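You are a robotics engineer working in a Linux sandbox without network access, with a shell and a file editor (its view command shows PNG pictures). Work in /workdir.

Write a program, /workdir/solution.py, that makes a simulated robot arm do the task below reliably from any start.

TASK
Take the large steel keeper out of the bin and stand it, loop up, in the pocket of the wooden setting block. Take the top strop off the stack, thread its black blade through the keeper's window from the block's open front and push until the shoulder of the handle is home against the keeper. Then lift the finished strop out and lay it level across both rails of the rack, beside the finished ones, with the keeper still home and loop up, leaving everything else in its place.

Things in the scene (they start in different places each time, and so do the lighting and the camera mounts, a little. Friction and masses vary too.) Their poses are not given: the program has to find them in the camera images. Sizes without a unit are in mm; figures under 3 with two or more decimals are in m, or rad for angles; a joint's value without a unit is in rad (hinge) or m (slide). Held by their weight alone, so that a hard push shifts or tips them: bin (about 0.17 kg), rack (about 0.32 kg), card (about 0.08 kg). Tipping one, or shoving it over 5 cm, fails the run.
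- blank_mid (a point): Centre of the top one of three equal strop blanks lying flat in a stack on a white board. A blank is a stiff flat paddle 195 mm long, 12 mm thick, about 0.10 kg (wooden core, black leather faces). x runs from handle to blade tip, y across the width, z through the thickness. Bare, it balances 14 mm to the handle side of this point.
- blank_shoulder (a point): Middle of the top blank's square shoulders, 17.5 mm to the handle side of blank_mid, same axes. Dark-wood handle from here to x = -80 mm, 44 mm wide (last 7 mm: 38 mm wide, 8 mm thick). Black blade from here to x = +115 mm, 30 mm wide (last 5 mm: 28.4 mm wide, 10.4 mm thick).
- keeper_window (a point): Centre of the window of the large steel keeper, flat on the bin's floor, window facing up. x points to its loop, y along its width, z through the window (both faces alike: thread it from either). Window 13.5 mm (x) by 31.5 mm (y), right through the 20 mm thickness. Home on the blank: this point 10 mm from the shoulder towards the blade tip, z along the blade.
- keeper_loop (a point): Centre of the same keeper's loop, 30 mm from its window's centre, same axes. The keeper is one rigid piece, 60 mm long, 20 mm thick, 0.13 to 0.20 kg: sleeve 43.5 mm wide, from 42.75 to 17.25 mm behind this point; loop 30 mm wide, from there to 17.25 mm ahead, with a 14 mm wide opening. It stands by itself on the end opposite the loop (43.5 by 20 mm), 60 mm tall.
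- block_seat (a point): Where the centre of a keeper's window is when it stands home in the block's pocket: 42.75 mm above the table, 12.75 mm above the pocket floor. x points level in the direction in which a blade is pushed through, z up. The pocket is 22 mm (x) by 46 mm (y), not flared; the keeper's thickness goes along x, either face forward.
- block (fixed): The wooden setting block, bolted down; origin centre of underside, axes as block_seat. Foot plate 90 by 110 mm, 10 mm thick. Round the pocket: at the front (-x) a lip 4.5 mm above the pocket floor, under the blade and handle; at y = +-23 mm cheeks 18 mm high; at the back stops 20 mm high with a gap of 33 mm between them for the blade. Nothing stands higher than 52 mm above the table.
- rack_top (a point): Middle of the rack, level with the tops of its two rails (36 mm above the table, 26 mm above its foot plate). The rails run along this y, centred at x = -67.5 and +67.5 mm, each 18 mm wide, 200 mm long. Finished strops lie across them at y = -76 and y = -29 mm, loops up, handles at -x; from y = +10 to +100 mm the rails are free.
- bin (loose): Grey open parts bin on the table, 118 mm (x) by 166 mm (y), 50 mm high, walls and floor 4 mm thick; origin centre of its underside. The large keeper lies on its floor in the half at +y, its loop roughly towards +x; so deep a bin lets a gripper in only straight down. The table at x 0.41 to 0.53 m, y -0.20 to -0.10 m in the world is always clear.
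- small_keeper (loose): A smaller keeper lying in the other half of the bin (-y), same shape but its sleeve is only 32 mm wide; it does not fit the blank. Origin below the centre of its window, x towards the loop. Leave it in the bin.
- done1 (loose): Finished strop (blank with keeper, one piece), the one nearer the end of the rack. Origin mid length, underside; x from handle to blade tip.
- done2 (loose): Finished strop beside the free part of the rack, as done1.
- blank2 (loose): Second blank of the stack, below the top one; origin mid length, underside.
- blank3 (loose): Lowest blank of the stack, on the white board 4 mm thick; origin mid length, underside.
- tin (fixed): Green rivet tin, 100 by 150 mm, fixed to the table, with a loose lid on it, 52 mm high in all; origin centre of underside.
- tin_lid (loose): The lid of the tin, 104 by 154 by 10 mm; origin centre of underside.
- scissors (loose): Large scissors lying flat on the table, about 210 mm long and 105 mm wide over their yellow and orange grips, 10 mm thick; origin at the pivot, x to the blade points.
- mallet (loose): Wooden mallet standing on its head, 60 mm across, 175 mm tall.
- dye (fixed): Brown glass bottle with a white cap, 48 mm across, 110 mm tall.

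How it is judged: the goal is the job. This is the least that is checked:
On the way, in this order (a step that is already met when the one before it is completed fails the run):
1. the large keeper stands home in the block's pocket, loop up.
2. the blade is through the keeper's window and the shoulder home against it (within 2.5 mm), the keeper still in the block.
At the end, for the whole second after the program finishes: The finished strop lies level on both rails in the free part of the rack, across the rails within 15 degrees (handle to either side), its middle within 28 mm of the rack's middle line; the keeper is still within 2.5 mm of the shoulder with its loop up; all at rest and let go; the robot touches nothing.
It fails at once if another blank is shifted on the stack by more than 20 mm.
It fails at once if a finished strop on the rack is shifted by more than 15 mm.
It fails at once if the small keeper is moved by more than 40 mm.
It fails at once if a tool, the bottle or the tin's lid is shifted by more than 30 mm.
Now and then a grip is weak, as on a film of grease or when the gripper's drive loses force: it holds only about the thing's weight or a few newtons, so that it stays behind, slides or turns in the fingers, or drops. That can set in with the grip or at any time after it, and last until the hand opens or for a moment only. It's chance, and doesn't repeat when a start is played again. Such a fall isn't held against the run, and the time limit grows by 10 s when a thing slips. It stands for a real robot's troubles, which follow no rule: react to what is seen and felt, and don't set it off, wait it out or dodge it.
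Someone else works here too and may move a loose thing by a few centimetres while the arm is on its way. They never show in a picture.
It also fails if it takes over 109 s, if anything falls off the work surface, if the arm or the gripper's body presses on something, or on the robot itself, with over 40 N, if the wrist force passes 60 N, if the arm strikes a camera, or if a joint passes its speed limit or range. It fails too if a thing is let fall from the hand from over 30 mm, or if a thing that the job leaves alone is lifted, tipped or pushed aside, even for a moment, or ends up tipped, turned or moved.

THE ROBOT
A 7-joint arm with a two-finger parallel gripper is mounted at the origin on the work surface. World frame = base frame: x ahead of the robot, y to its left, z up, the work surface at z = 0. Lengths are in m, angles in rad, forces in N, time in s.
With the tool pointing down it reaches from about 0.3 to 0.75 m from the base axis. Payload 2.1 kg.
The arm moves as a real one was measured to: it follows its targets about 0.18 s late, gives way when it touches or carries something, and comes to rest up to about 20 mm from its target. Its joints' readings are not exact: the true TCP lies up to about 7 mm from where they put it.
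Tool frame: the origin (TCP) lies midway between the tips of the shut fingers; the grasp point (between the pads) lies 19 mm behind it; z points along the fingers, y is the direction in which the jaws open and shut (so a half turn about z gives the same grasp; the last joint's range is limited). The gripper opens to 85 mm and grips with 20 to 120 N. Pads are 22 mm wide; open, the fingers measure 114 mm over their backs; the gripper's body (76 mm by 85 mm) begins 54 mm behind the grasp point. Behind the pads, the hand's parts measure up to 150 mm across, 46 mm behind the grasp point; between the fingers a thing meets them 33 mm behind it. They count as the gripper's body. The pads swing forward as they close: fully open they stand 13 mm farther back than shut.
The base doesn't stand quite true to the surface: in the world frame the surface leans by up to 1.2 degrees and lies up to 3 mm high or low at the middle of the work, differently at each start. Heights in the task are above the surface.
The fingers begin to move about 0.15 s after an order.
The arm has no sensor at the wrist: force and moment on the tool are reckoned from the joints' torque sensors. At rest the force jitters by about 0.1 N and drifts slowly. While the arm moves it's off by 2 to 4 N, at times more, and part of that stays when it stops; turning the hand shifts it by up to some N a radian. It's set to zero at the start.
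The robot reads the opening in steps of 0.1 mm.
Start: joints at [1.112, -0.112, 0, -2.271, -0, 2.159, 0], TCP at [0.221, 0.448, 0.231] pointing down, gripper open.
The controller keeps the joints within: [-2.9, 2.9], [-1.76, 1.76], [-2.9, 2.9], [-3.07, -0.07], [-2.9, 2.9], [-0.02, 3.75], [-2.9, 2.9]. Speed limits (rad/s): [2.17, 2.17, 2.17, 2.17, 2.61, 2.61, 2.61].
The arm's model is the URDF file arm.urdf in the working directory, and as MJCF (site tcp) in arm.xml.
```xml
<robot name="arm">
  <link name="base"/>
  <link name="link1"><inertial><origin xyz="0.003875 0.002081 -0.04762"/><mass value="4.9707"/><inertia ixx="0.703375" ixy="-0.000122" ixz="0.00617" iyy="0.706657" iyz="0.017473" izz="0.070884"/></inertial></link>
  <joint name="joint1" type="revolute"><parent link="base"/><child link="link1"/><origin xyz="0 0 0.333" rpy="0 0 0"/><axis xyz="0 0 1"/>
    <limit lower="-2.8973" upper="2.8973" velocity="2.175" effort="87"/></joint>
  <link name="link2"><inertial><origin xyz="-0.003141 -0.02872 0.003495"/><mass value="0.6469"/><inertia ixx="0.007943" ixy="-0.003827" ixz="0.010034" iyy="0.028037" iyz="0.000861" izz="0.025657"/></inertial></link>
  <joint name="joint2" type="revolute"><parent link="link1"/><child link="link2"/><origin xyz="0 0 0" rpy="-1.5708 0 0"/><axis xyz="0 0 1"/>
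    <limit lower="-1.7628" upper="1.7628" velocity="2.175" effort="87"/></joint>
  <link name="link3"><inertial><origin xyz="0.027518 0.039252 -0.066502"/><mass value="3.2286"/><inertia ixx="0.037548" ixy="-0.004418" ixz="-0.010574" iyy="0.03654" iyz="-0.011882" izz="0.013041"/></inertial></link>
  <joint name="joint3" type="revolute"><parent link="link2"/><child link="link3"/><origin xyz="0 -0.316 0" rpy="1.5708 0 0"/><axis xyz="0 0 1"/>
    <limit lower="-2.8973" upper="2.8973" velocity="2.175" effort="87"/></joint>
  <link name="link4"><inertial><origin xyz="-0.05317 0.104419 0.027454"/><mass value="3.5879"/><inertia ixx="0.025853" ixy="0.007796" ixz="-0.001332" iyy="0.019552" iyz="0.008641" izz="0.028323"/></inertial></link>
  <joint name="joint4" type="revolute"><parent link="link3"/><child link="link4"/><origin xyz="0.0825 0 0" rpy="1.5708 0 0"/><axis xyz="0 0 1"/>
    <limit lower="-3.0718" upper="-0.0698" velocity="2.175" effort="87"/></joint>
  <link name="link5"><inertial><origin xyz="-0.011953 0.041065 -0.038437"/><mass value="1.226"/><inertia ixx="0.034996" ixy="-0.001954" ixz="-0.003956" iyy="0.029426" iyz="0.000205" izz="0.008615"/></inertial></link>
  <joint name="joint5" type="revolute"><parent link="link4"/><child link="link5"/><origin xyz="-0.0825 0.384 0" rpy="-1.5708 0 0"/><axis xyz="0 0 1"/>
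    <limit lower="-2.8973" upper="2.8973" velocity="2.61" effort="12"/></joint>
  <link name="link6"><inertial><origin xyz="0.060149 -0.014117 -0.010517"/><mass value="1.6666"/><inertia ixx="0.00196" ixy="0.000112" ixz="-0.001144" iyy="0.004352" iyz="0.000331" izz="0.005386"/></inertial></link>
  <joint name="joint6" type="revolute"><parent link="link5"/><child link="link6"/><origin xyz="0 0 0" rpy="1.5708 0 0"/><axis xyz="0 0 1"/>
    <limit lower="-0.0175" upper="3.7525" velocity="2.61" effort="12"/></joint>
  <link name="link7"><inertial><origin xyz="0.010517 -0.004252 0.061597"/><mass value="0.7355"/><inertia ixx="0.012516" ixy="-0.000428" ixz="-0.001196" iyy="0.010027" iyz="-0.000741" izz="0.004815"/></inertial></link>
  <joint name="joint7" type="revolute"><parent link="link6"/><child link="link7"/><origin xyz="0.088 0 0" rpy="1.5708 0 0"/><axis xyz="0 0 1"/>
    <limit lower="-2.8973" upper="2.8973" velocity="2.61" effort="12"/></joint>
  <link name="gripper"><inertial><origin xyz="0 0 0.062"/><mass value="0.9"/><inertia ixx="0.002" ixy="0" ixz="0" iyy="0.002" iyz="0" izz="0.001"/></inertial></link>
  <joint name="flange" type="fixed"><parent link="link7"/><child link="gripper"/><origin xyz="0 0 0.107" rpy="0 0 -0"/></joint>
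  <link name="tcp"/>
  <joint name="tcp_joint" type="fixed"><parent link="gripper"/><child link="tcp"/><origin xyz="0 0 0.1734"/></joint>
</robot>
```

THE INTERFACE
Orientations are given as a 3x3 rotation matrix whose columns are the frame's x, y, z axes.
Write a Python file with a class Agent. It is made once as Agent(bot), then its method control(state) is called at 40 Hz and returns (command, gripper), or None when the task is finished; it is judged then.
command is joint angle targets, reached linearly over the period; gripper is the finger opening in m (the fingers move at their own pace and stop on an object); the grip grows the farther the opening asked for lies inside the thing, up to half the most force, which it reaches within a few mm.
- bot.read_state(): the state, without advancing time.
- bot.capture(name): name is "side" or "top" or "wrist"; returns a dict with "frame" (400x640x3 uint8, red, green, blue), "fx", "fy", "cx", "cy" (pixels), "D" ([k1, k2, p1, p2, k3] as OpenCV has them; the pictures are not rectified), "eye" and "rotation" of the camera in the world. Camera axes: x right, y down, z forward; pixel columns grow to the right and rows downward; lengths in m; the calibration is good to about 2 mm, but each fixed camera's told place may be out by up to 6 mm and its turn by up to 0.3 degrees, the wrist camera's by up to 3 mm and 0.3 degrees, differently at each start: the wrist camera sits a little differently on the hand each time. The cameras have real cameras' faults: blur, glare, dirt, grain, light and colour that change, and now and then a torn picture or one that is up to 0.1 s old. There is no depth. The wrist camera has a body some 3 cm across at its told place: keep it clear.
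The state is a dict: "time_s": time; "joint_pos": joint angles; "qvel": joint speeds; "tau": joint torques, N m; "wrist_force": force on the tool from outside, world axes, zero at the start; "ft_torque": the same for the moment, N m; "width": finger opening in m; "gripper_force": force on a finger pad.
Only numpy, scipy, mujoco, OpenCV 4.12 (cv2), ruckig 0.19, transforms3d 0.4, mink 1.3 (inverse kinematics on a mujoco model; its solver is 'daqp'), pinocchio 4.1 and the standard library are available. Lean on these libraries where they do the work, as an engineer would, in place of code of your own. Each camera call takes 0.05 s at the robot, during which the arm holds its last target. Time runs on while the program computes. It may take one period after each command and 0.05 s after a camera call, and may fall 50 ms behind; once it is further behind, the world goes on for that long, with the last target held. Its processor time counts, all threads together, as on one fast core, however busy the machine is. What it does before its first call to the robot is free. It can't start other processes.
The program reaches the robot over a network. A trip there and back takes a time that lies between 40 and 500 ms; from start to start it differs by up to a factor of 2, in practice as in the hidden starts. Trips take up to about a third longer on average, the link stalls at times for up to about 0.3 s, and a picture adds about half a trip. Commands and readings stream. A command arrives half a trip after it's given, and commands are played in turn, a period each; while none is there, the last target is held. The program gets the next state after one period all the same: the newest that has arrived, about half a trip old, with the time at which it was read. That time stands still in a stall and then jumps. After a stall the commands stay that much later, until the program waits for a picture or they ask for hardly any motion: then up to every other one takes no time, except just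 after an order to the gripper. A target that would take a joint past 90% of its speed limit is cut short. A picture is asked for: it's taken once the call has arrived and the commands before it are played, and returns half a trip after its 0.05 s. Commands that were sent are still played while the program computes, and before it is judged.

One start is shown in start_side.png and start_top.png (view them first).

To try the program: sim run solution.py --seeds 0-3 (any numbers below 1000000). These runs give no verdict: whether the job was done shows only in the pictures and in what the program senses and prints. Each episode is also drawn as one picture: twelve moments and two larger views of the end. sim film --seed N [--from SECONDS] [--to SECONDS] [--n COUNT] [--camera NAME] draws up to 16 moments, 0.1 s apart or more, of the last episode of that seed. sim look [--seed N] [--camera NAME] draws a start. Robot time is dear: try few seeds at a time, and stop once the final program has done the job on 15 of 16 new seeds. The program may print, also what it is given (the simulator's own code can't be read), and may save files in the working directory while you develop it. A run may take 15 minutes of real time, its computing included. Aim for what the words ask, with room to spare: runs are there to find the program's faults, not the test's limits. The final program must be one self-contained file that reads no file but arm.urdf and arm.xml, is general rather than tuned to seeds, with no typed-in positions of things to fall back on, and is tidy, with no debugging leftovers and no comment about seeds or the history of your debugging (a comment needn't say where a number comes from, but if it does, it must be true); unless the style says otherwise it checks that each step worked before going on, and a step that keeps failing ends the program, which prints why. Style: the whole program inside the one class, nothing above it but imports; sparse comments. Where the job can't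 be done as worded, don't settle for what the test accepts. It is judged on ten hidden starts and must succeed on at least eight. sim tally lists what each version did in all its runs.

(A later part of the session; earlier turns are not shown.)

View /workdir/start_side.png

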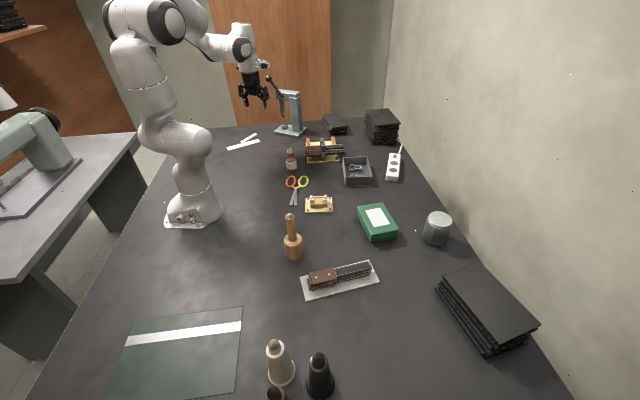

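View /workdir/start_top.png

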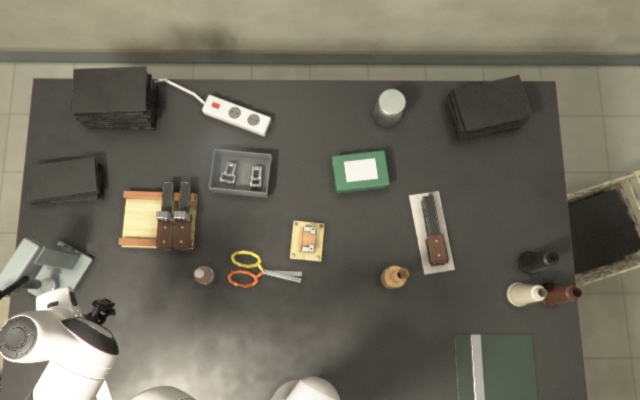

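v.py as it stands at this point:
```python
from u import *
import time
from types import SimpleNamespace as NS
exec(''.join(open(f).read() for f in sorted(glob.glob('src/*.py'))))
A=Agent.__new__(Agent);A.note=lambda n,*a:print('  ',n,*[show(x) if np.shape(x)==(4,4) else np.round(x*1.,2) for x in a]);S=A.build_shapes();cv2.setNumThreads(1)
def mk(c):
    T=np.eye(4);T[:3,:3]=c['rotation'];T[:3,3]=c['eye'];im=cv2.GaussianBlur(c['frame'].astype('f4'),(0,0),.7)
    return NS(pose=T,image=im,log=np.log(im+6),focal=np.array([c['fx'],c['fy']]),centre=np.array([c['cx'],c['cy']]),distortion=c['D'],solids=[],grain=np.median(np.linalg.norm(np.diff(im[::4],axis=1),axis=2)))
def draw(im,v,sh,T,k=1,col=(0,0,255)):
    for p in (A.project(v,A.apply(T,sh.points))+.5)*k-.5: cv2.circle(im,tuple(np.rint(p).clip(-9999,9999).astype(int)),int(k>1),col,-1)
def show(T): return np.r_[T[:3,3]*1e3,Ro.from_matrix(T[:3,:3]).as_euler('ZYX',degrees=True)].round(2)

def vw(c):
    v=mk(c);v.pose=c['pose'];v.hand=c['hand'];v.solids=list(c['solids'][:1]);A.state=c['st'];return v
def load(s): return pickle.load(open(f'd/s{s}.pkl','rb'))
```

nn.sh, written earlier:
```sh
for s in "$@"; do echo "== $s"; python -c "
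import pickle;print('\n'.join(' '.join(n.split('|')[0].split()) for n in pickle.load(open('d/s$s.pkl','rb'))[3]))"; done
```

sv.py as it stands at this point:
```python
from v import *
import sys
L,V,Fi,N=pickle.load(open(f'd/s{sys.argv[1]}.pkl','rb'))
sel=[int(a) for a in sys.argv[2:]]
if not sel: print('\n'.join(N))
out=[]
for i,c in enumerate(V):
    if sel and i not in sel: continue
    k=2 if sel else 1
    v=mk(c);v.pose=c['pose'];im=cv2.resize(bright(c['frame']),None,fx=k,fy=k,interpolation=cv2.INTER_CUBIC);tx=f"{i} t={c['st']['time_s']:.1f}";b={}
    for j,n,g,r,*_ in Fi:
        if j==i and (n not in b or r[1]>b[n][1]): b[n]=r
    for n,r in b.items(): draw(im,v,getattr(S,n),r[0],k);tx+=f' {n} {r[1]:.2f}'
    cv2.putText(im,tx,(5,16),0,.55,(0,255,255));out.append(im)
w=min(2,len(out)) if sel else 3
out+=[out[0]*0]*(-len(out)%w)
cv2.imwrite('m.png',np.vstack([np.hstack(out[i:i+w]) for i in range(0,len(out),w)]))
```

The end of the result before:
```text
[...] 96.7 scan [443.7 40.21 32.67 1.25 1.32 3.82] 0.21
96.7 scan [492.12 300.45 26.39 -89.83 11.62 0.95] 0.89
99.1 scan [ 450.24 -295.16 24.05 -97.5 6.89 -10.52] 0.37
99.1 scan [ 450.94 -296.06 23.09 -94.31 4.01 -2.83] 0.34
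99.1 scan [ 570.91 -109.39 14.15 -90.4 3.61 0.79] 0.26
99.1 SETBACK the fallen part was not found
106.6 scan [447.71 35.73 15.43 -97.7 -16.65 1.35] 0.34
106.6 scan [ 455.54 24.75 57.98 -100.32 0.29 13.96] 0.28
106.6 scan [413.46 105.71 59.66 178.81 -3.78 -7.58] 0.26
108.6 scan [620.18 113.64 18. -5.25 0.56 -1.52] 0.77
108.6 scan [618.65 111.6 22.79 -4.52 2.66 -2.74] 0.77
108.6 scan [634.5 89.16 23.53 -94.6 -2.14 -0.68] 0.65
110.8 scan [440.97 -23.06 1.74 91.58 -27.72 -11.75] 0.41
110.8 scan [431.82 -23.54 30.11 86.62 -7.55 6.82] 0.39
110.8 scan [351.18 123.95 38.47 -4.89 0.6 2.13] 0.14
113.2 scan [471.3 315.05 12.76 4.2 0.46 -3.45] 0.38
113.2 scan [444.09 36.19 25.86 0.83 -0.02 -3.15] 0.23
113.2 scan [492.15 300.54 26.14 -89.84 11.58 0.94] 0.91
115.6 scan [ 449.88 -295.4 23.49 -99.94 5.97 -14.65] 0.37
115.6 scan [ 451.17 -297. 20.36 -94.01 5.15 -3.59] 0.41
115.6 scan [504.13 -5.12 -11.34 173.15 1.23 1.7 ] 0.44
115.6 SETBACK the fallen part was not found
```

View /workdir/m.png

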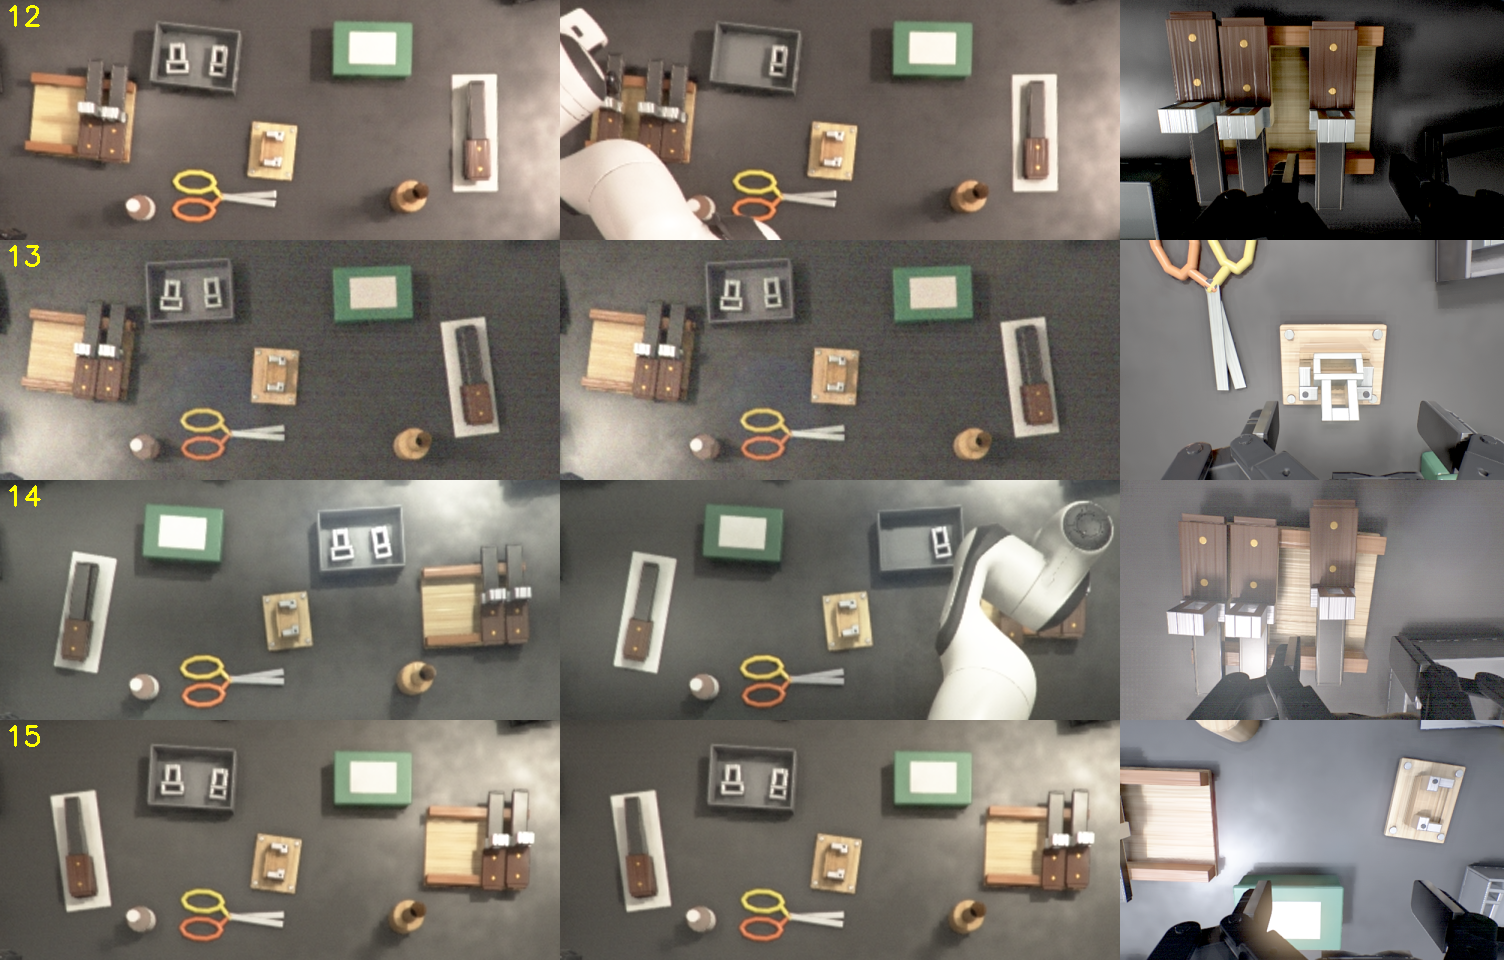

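```bash
cd /workdir; sh nn.sh 13 | sed -n 12,24p; sh nn.sh 14 | grep -v "tip\|freed\|stopped" | tail -28; cat > pk.py <<'E'
from v import *
import sys
o=[]
for a in sys.argv[1:]:
    s,t=a.split(':');L,V,Fi,N=load(s);i=int(np.argmin([abs(c['st']['time_s']-float(t)) for c in V]));c=V[i];v=mk(c);v.pose=c['pose']
    im=cv2.resize(bright(c['frame']),None,fx=1.5,fy=1.5,interpolation=cv2.INTER_CUBIC);b={};tx=a
    for j,n,g,r,*_ in Fi:
        if j==i and (n not in b or r[1]>b[n][1]): b[n]=r
    for n,r in b.items(): draw(im,v,getattr(S,n),r[0],1.5);tx+=f' {n} {r[1]:.2f}'
    cv2.putText(im,tx,(5,20),0,.7,(0,255,255),2);o.append(im)
o+=[o[0]*0]*(len(o)%2)
cv2.imwrite('m.png',np.vstack([np.hstack(o[i:i+2]) for i in range(0,len(o),2)]))
E
python pk.py 13:36.5 14:87 14:93 14:47 15:55.7 15:90
```

View /workdir/m.png

```text
20.3 locate [ 461.4 -152.43 12.99 -0.47 -0.17 0.04] 0.88
26.2 INJECT
27.1 SETBACK the keeper slipped out of the fingers
30.7 seated [489.05 8.44 0.89 -93.64 -0.18 -0.13] 0.79 [ 1.2 -0.05 -0. ] 0.4
31.5 seated [489.05 8.43 0.89 -93.64 -0.18 -0.13] 0.79 [ 1.19 -0.05 0.01] 0.39
34.3 scan [489.69 10.99 51.2 -93.83 -26.22 1.01] 0.89
34.3 scan [487.5 12.58 90.89 -93.85 -5.46 1.9 ] 0.49
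34.3 scan [570.81 51.81 69.15 -86.67 9.18 7.24] 0.6
34.3 clearance [-35, -29, -25, -43, -45, -25, -43, -45]
36.7 locate [489.72 13.54 51.25 -93.82 -27.19 0.33] 0.87
40.1 SETBACK something keeps the hand from its goal
43.6 seated [489.12 8.43 0.9 -93.69 -0.12 -0.3 ] 0.79 [-0.78 0.36 0.04] 0.34
44.3 seated [489.09 8.41 0.83 -93.64 -0.15 -0.11] 0.79 [-0.87 0.48 0.04] 0.41
25.2 block [488.22 -18.94 1.35 -83.27 -1. 0.93] 0.64
27.5 in block [-5.1 -0.03 10.83]
29.2 in block [-1.17 1.55 2.22]
32.2 seated [487.1 -19.33 0.67 -83.34 -0.96 0.55] 0.81 [ 0.71 -0.67 0.43] 0.85
32.2 warmth -0.0 0.32 -0.01
34.6 locate [488.78 396.59 34.05 -6.59 0.21 0.22] 0.96
36.0 locate [487.77 397.37 34.89 -6.41 0.15 0.13] 0.86
40.3 INJECT
40.6 SETBACK the grip on the blank gave way
40.9 SETBACK the blank slipped out of the fingers
44.9 scan [484.09 90.41 10.87 -54.22 -5.41 -0.32] 0.99
44.9 scan [435.43 148.18 29.18 127.13 -1.49 12.04] 0.7
47.3 locate [482.88 93.23 12.7 -54.03 -4.7 -6.22] 0.93
53.2 in hand [ 17.77 0.63 -4.78 -0.03 -1.7 -179.97] 0.93 True
54.8 touch [ 2.85 0.84 51.93] 4.73 5.6 4.28
79.4 in hand [ 17.65 0.61 -4.45 -0.05 -2.1 -179.98] 0.9 True
79.4 gap [10.52 -0.47 -0.49 -0.2 0.01 0.42] 0.67
84.5 in hand [ 18.44 0.5 -4.14 -0.03 -0.44 180. ] 0.89 True
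84.5 gap [11.17 -1.46 -0.54 -0.39 0. 0.66] 0.32
84.5 handles [ 510.51 -425.55 50.32 3.22 0.15 -0.68] 0.86 [ 514.06 -473.16 52.02 2.49 -0.18 -0.8 ] 0.91
84.5 rack [ 527.3 -396.12 44.48 2.86 0. 0. ] [ 526.55 -397.2 44.14 1.69 -0.01 -0.01] 0.46 [ 507. -381. 36. 0. 0. 0.]
85.7 in hand [ 18.37 0.51 -4.07 -0.01 -0.65 -180. ] 0.83 True
85.7 gap [10.66 -1.44 -0.57 0.13 -0. 0.55] 0.4
85.7 handles [ 510.17 -424.75 51.16 3.4 0.09 -0.47] 0.9 [ 513.71 -472.93 52.12 2.21 0.03 -0.51] 0.92
85.7 rack [ 527.09 -395.59 45.17 2.8 0. 0. ] [ 527.09 -395.59 45.17 2.8 0. 0. ] 0.0 [ 527.3 -396.12 44.48 2.86 0. 0. ]
92.9 locate [ 506.76 -345.52 48.45 2.69 -0.09 0.04] 0.87
92.9 laid [-0.36 -0.99 -2.72 0.73 -1.53 -1.98]
92.9 gap [ 9.38 0.34 -0.65 0.15 0.02 -0.37] 0.84
```

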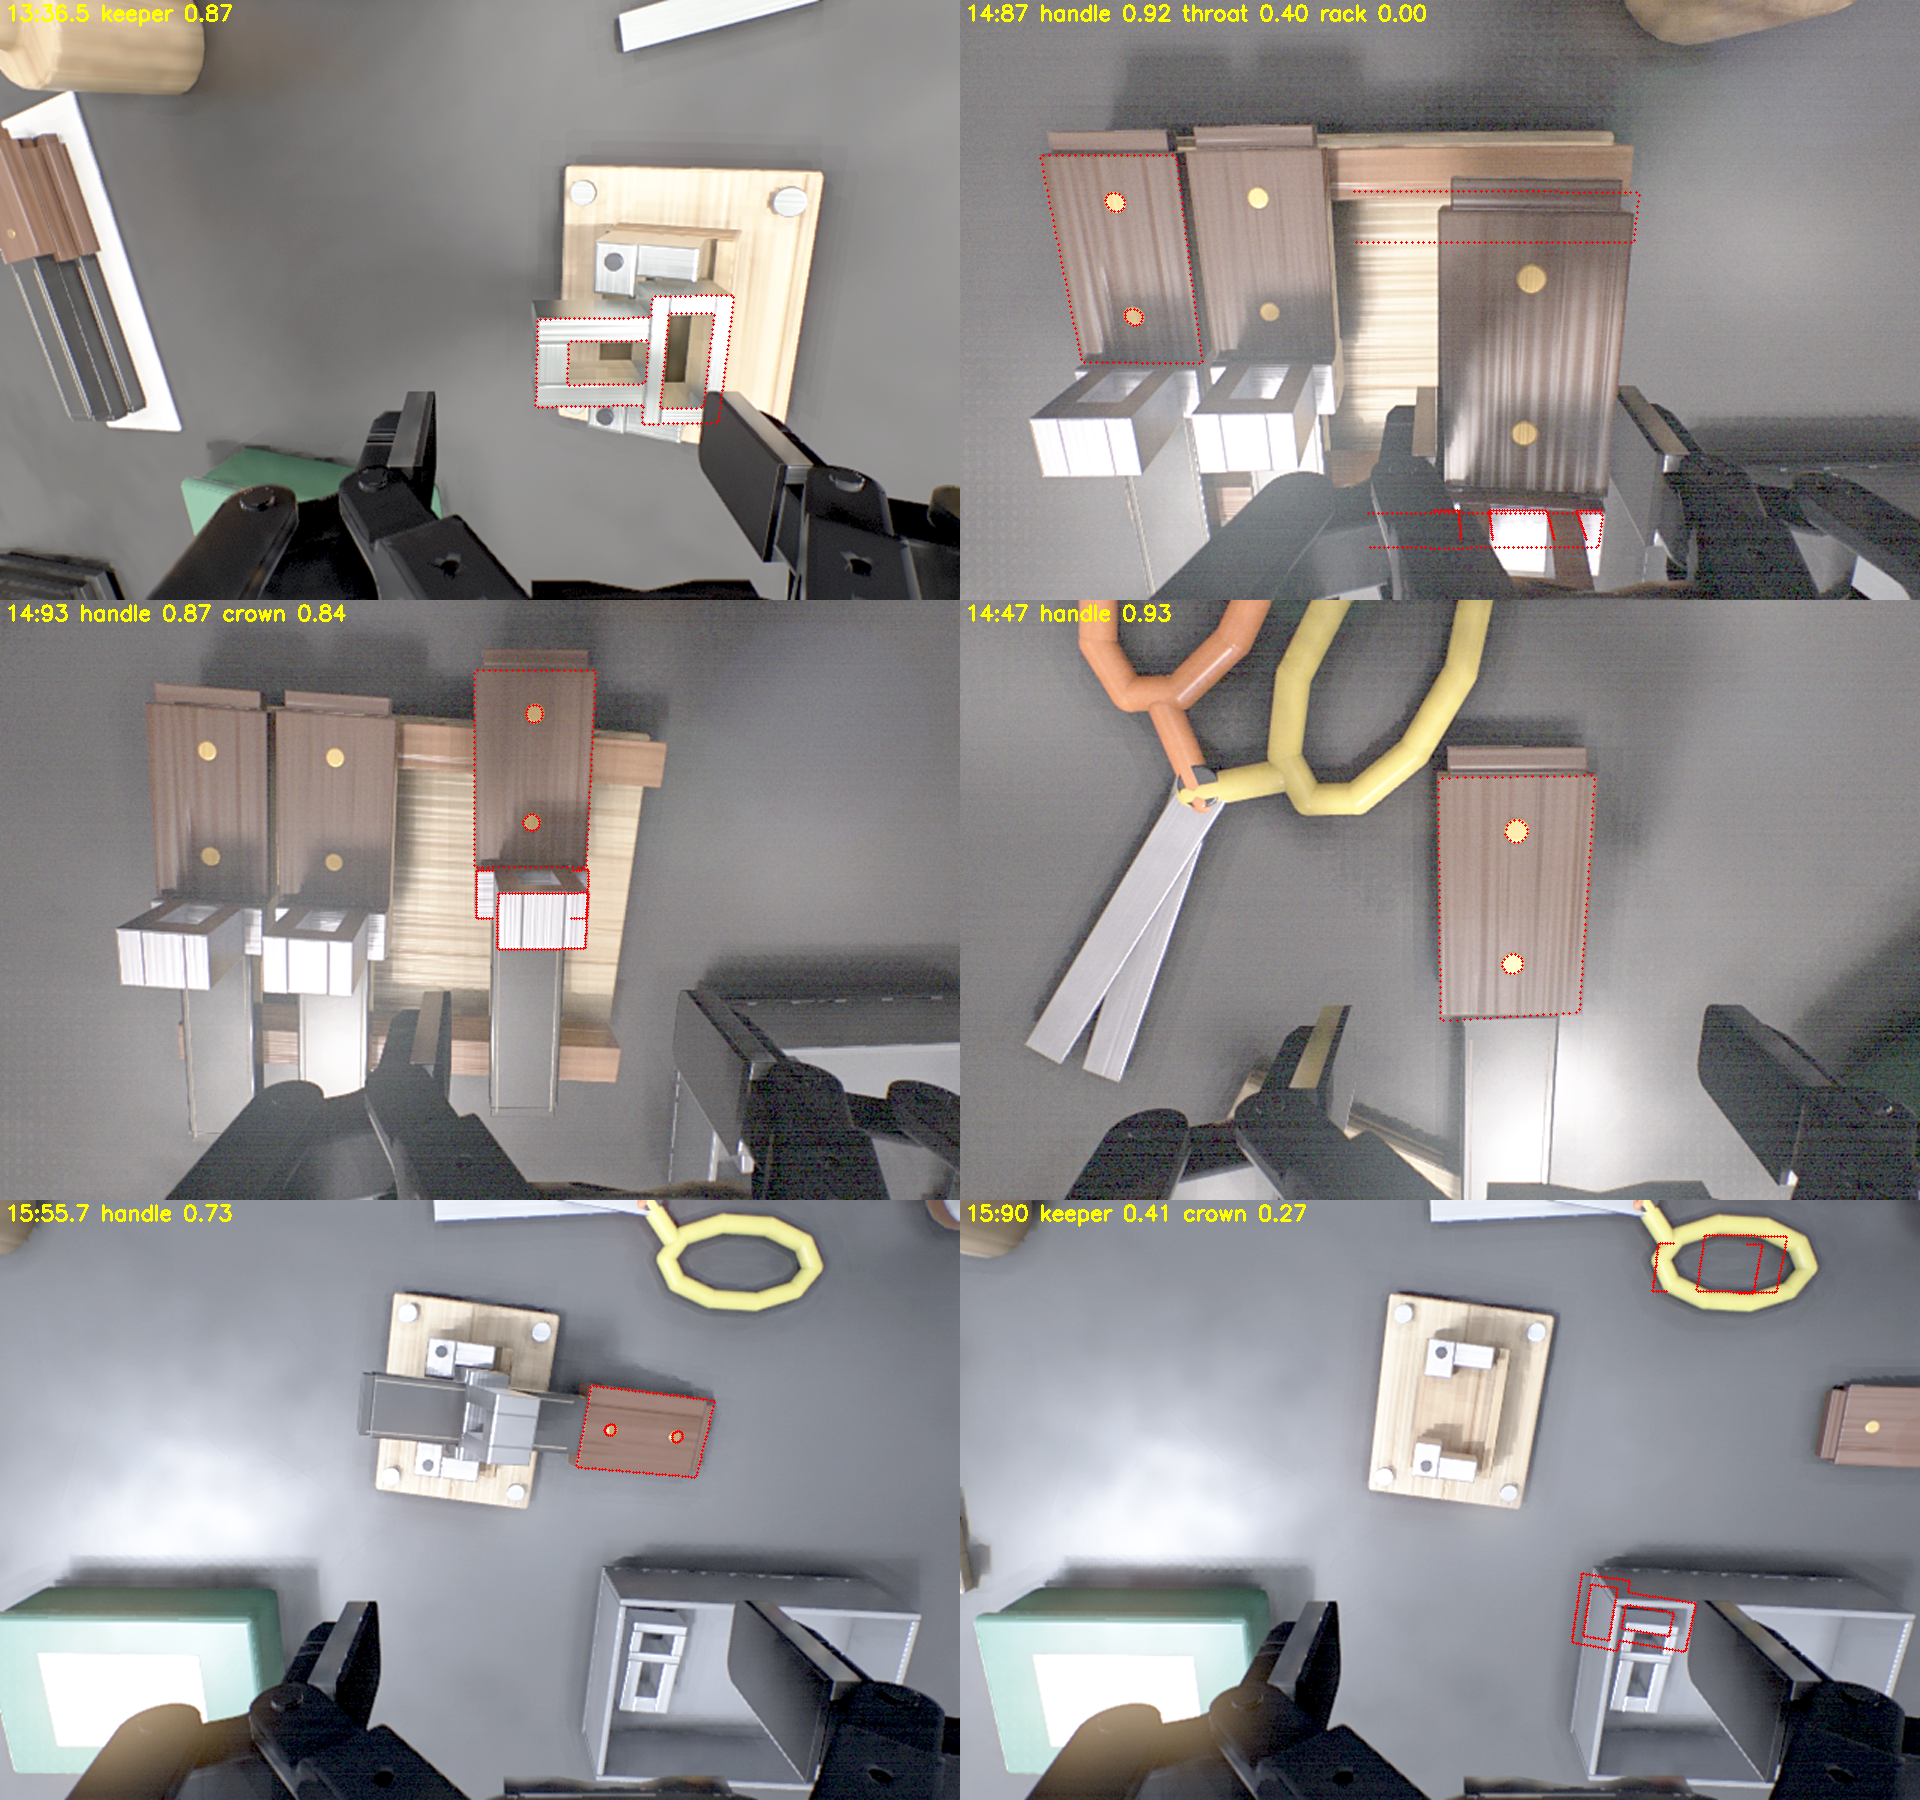

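```bash
cd /workdir; cat > t7.py <<'E'
from v import *
A.shapes=S
l,p=pickle.load(open('d/e1.pkl','rb'));vs=[(mk(p[1]),A.pose(.515,.375,.037))]
for s in (9,10,11,12,14):
    L,V,Fi,N=load(s);c=[c for c in V if c['name']=='wrist'][-1];v=vw(c);vs.append((v,A.level(v.hand@A.pose(roll=np.pi),.04)@A.pose(-.02,-.052)))
for v,g in vs:
    R,q=A.match(v,S.rack,g,.03,.1);print(show(R),round(q,2),[show(np.linalg.inv(R)@A.match(v,S.handle,R@A.pose(0,y,.006),(.025,.008),.06)[0])[:4] for y in (-.076,-.029,.052)])
E
python t7.py
```

```text
[515.92 375.41  38.76  -0.8   -0.19  -0.23] 0.93 [array([ -2.1 , -75.61,   4.45,  -0.73]), array([ -5.15, -29.07,   3.94,   0.57]), array([14.96, 61.82,  9.24, -0.21])]
[ 515.54 -392.75   42.33    6.11    0.18   -0.37] 0.66 [array([ -1.34, -74.76,   6.37,  -0.24]), array([ -2.33, -28.85,   5.51,  -0.09]), array([-2.3 , 52.92,  4.44, -0.55])]
[507.48 396.16  46.08   5.29  -0.04  -0.09] 0.74 [array([ -2.63, -74.81,   4.34,  -0.87]), array([ -2.64, -29.33,   3.95,  -0.66]), array([ 0.61, 52.99,  4.32, -1.17])]
[ 486.85 -392.37   41.29   -4.46    0.03    0.14] 0.65 [array([ -6.82, -75.08,   8.14,  -0.16]), array([ -4.81, -27.57,   5.22,   1.02]), array([-5.23, 51.21,  3.55, -0.03])]
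[531.28 394.35  39.19  -4.5   -0.33  -0.2 ] 0.65 [array([ -8.89, -76.36,   5.32,  -0.97]), array([ -3.09, -29.46,   3.82,   0.06]), array([ 0.64, 51.89,  5.89, -0.15])]
[ 506.26 -398.69   39.81   -3.67    0.08    0.08] 0.36 [array([ 23.56, -70.78,  12.43,   1.11]), array([ 20.97, -22.78,  10.85,   2.09]), array([-2.9 , 53.12,  8.34,  6.33])]
```

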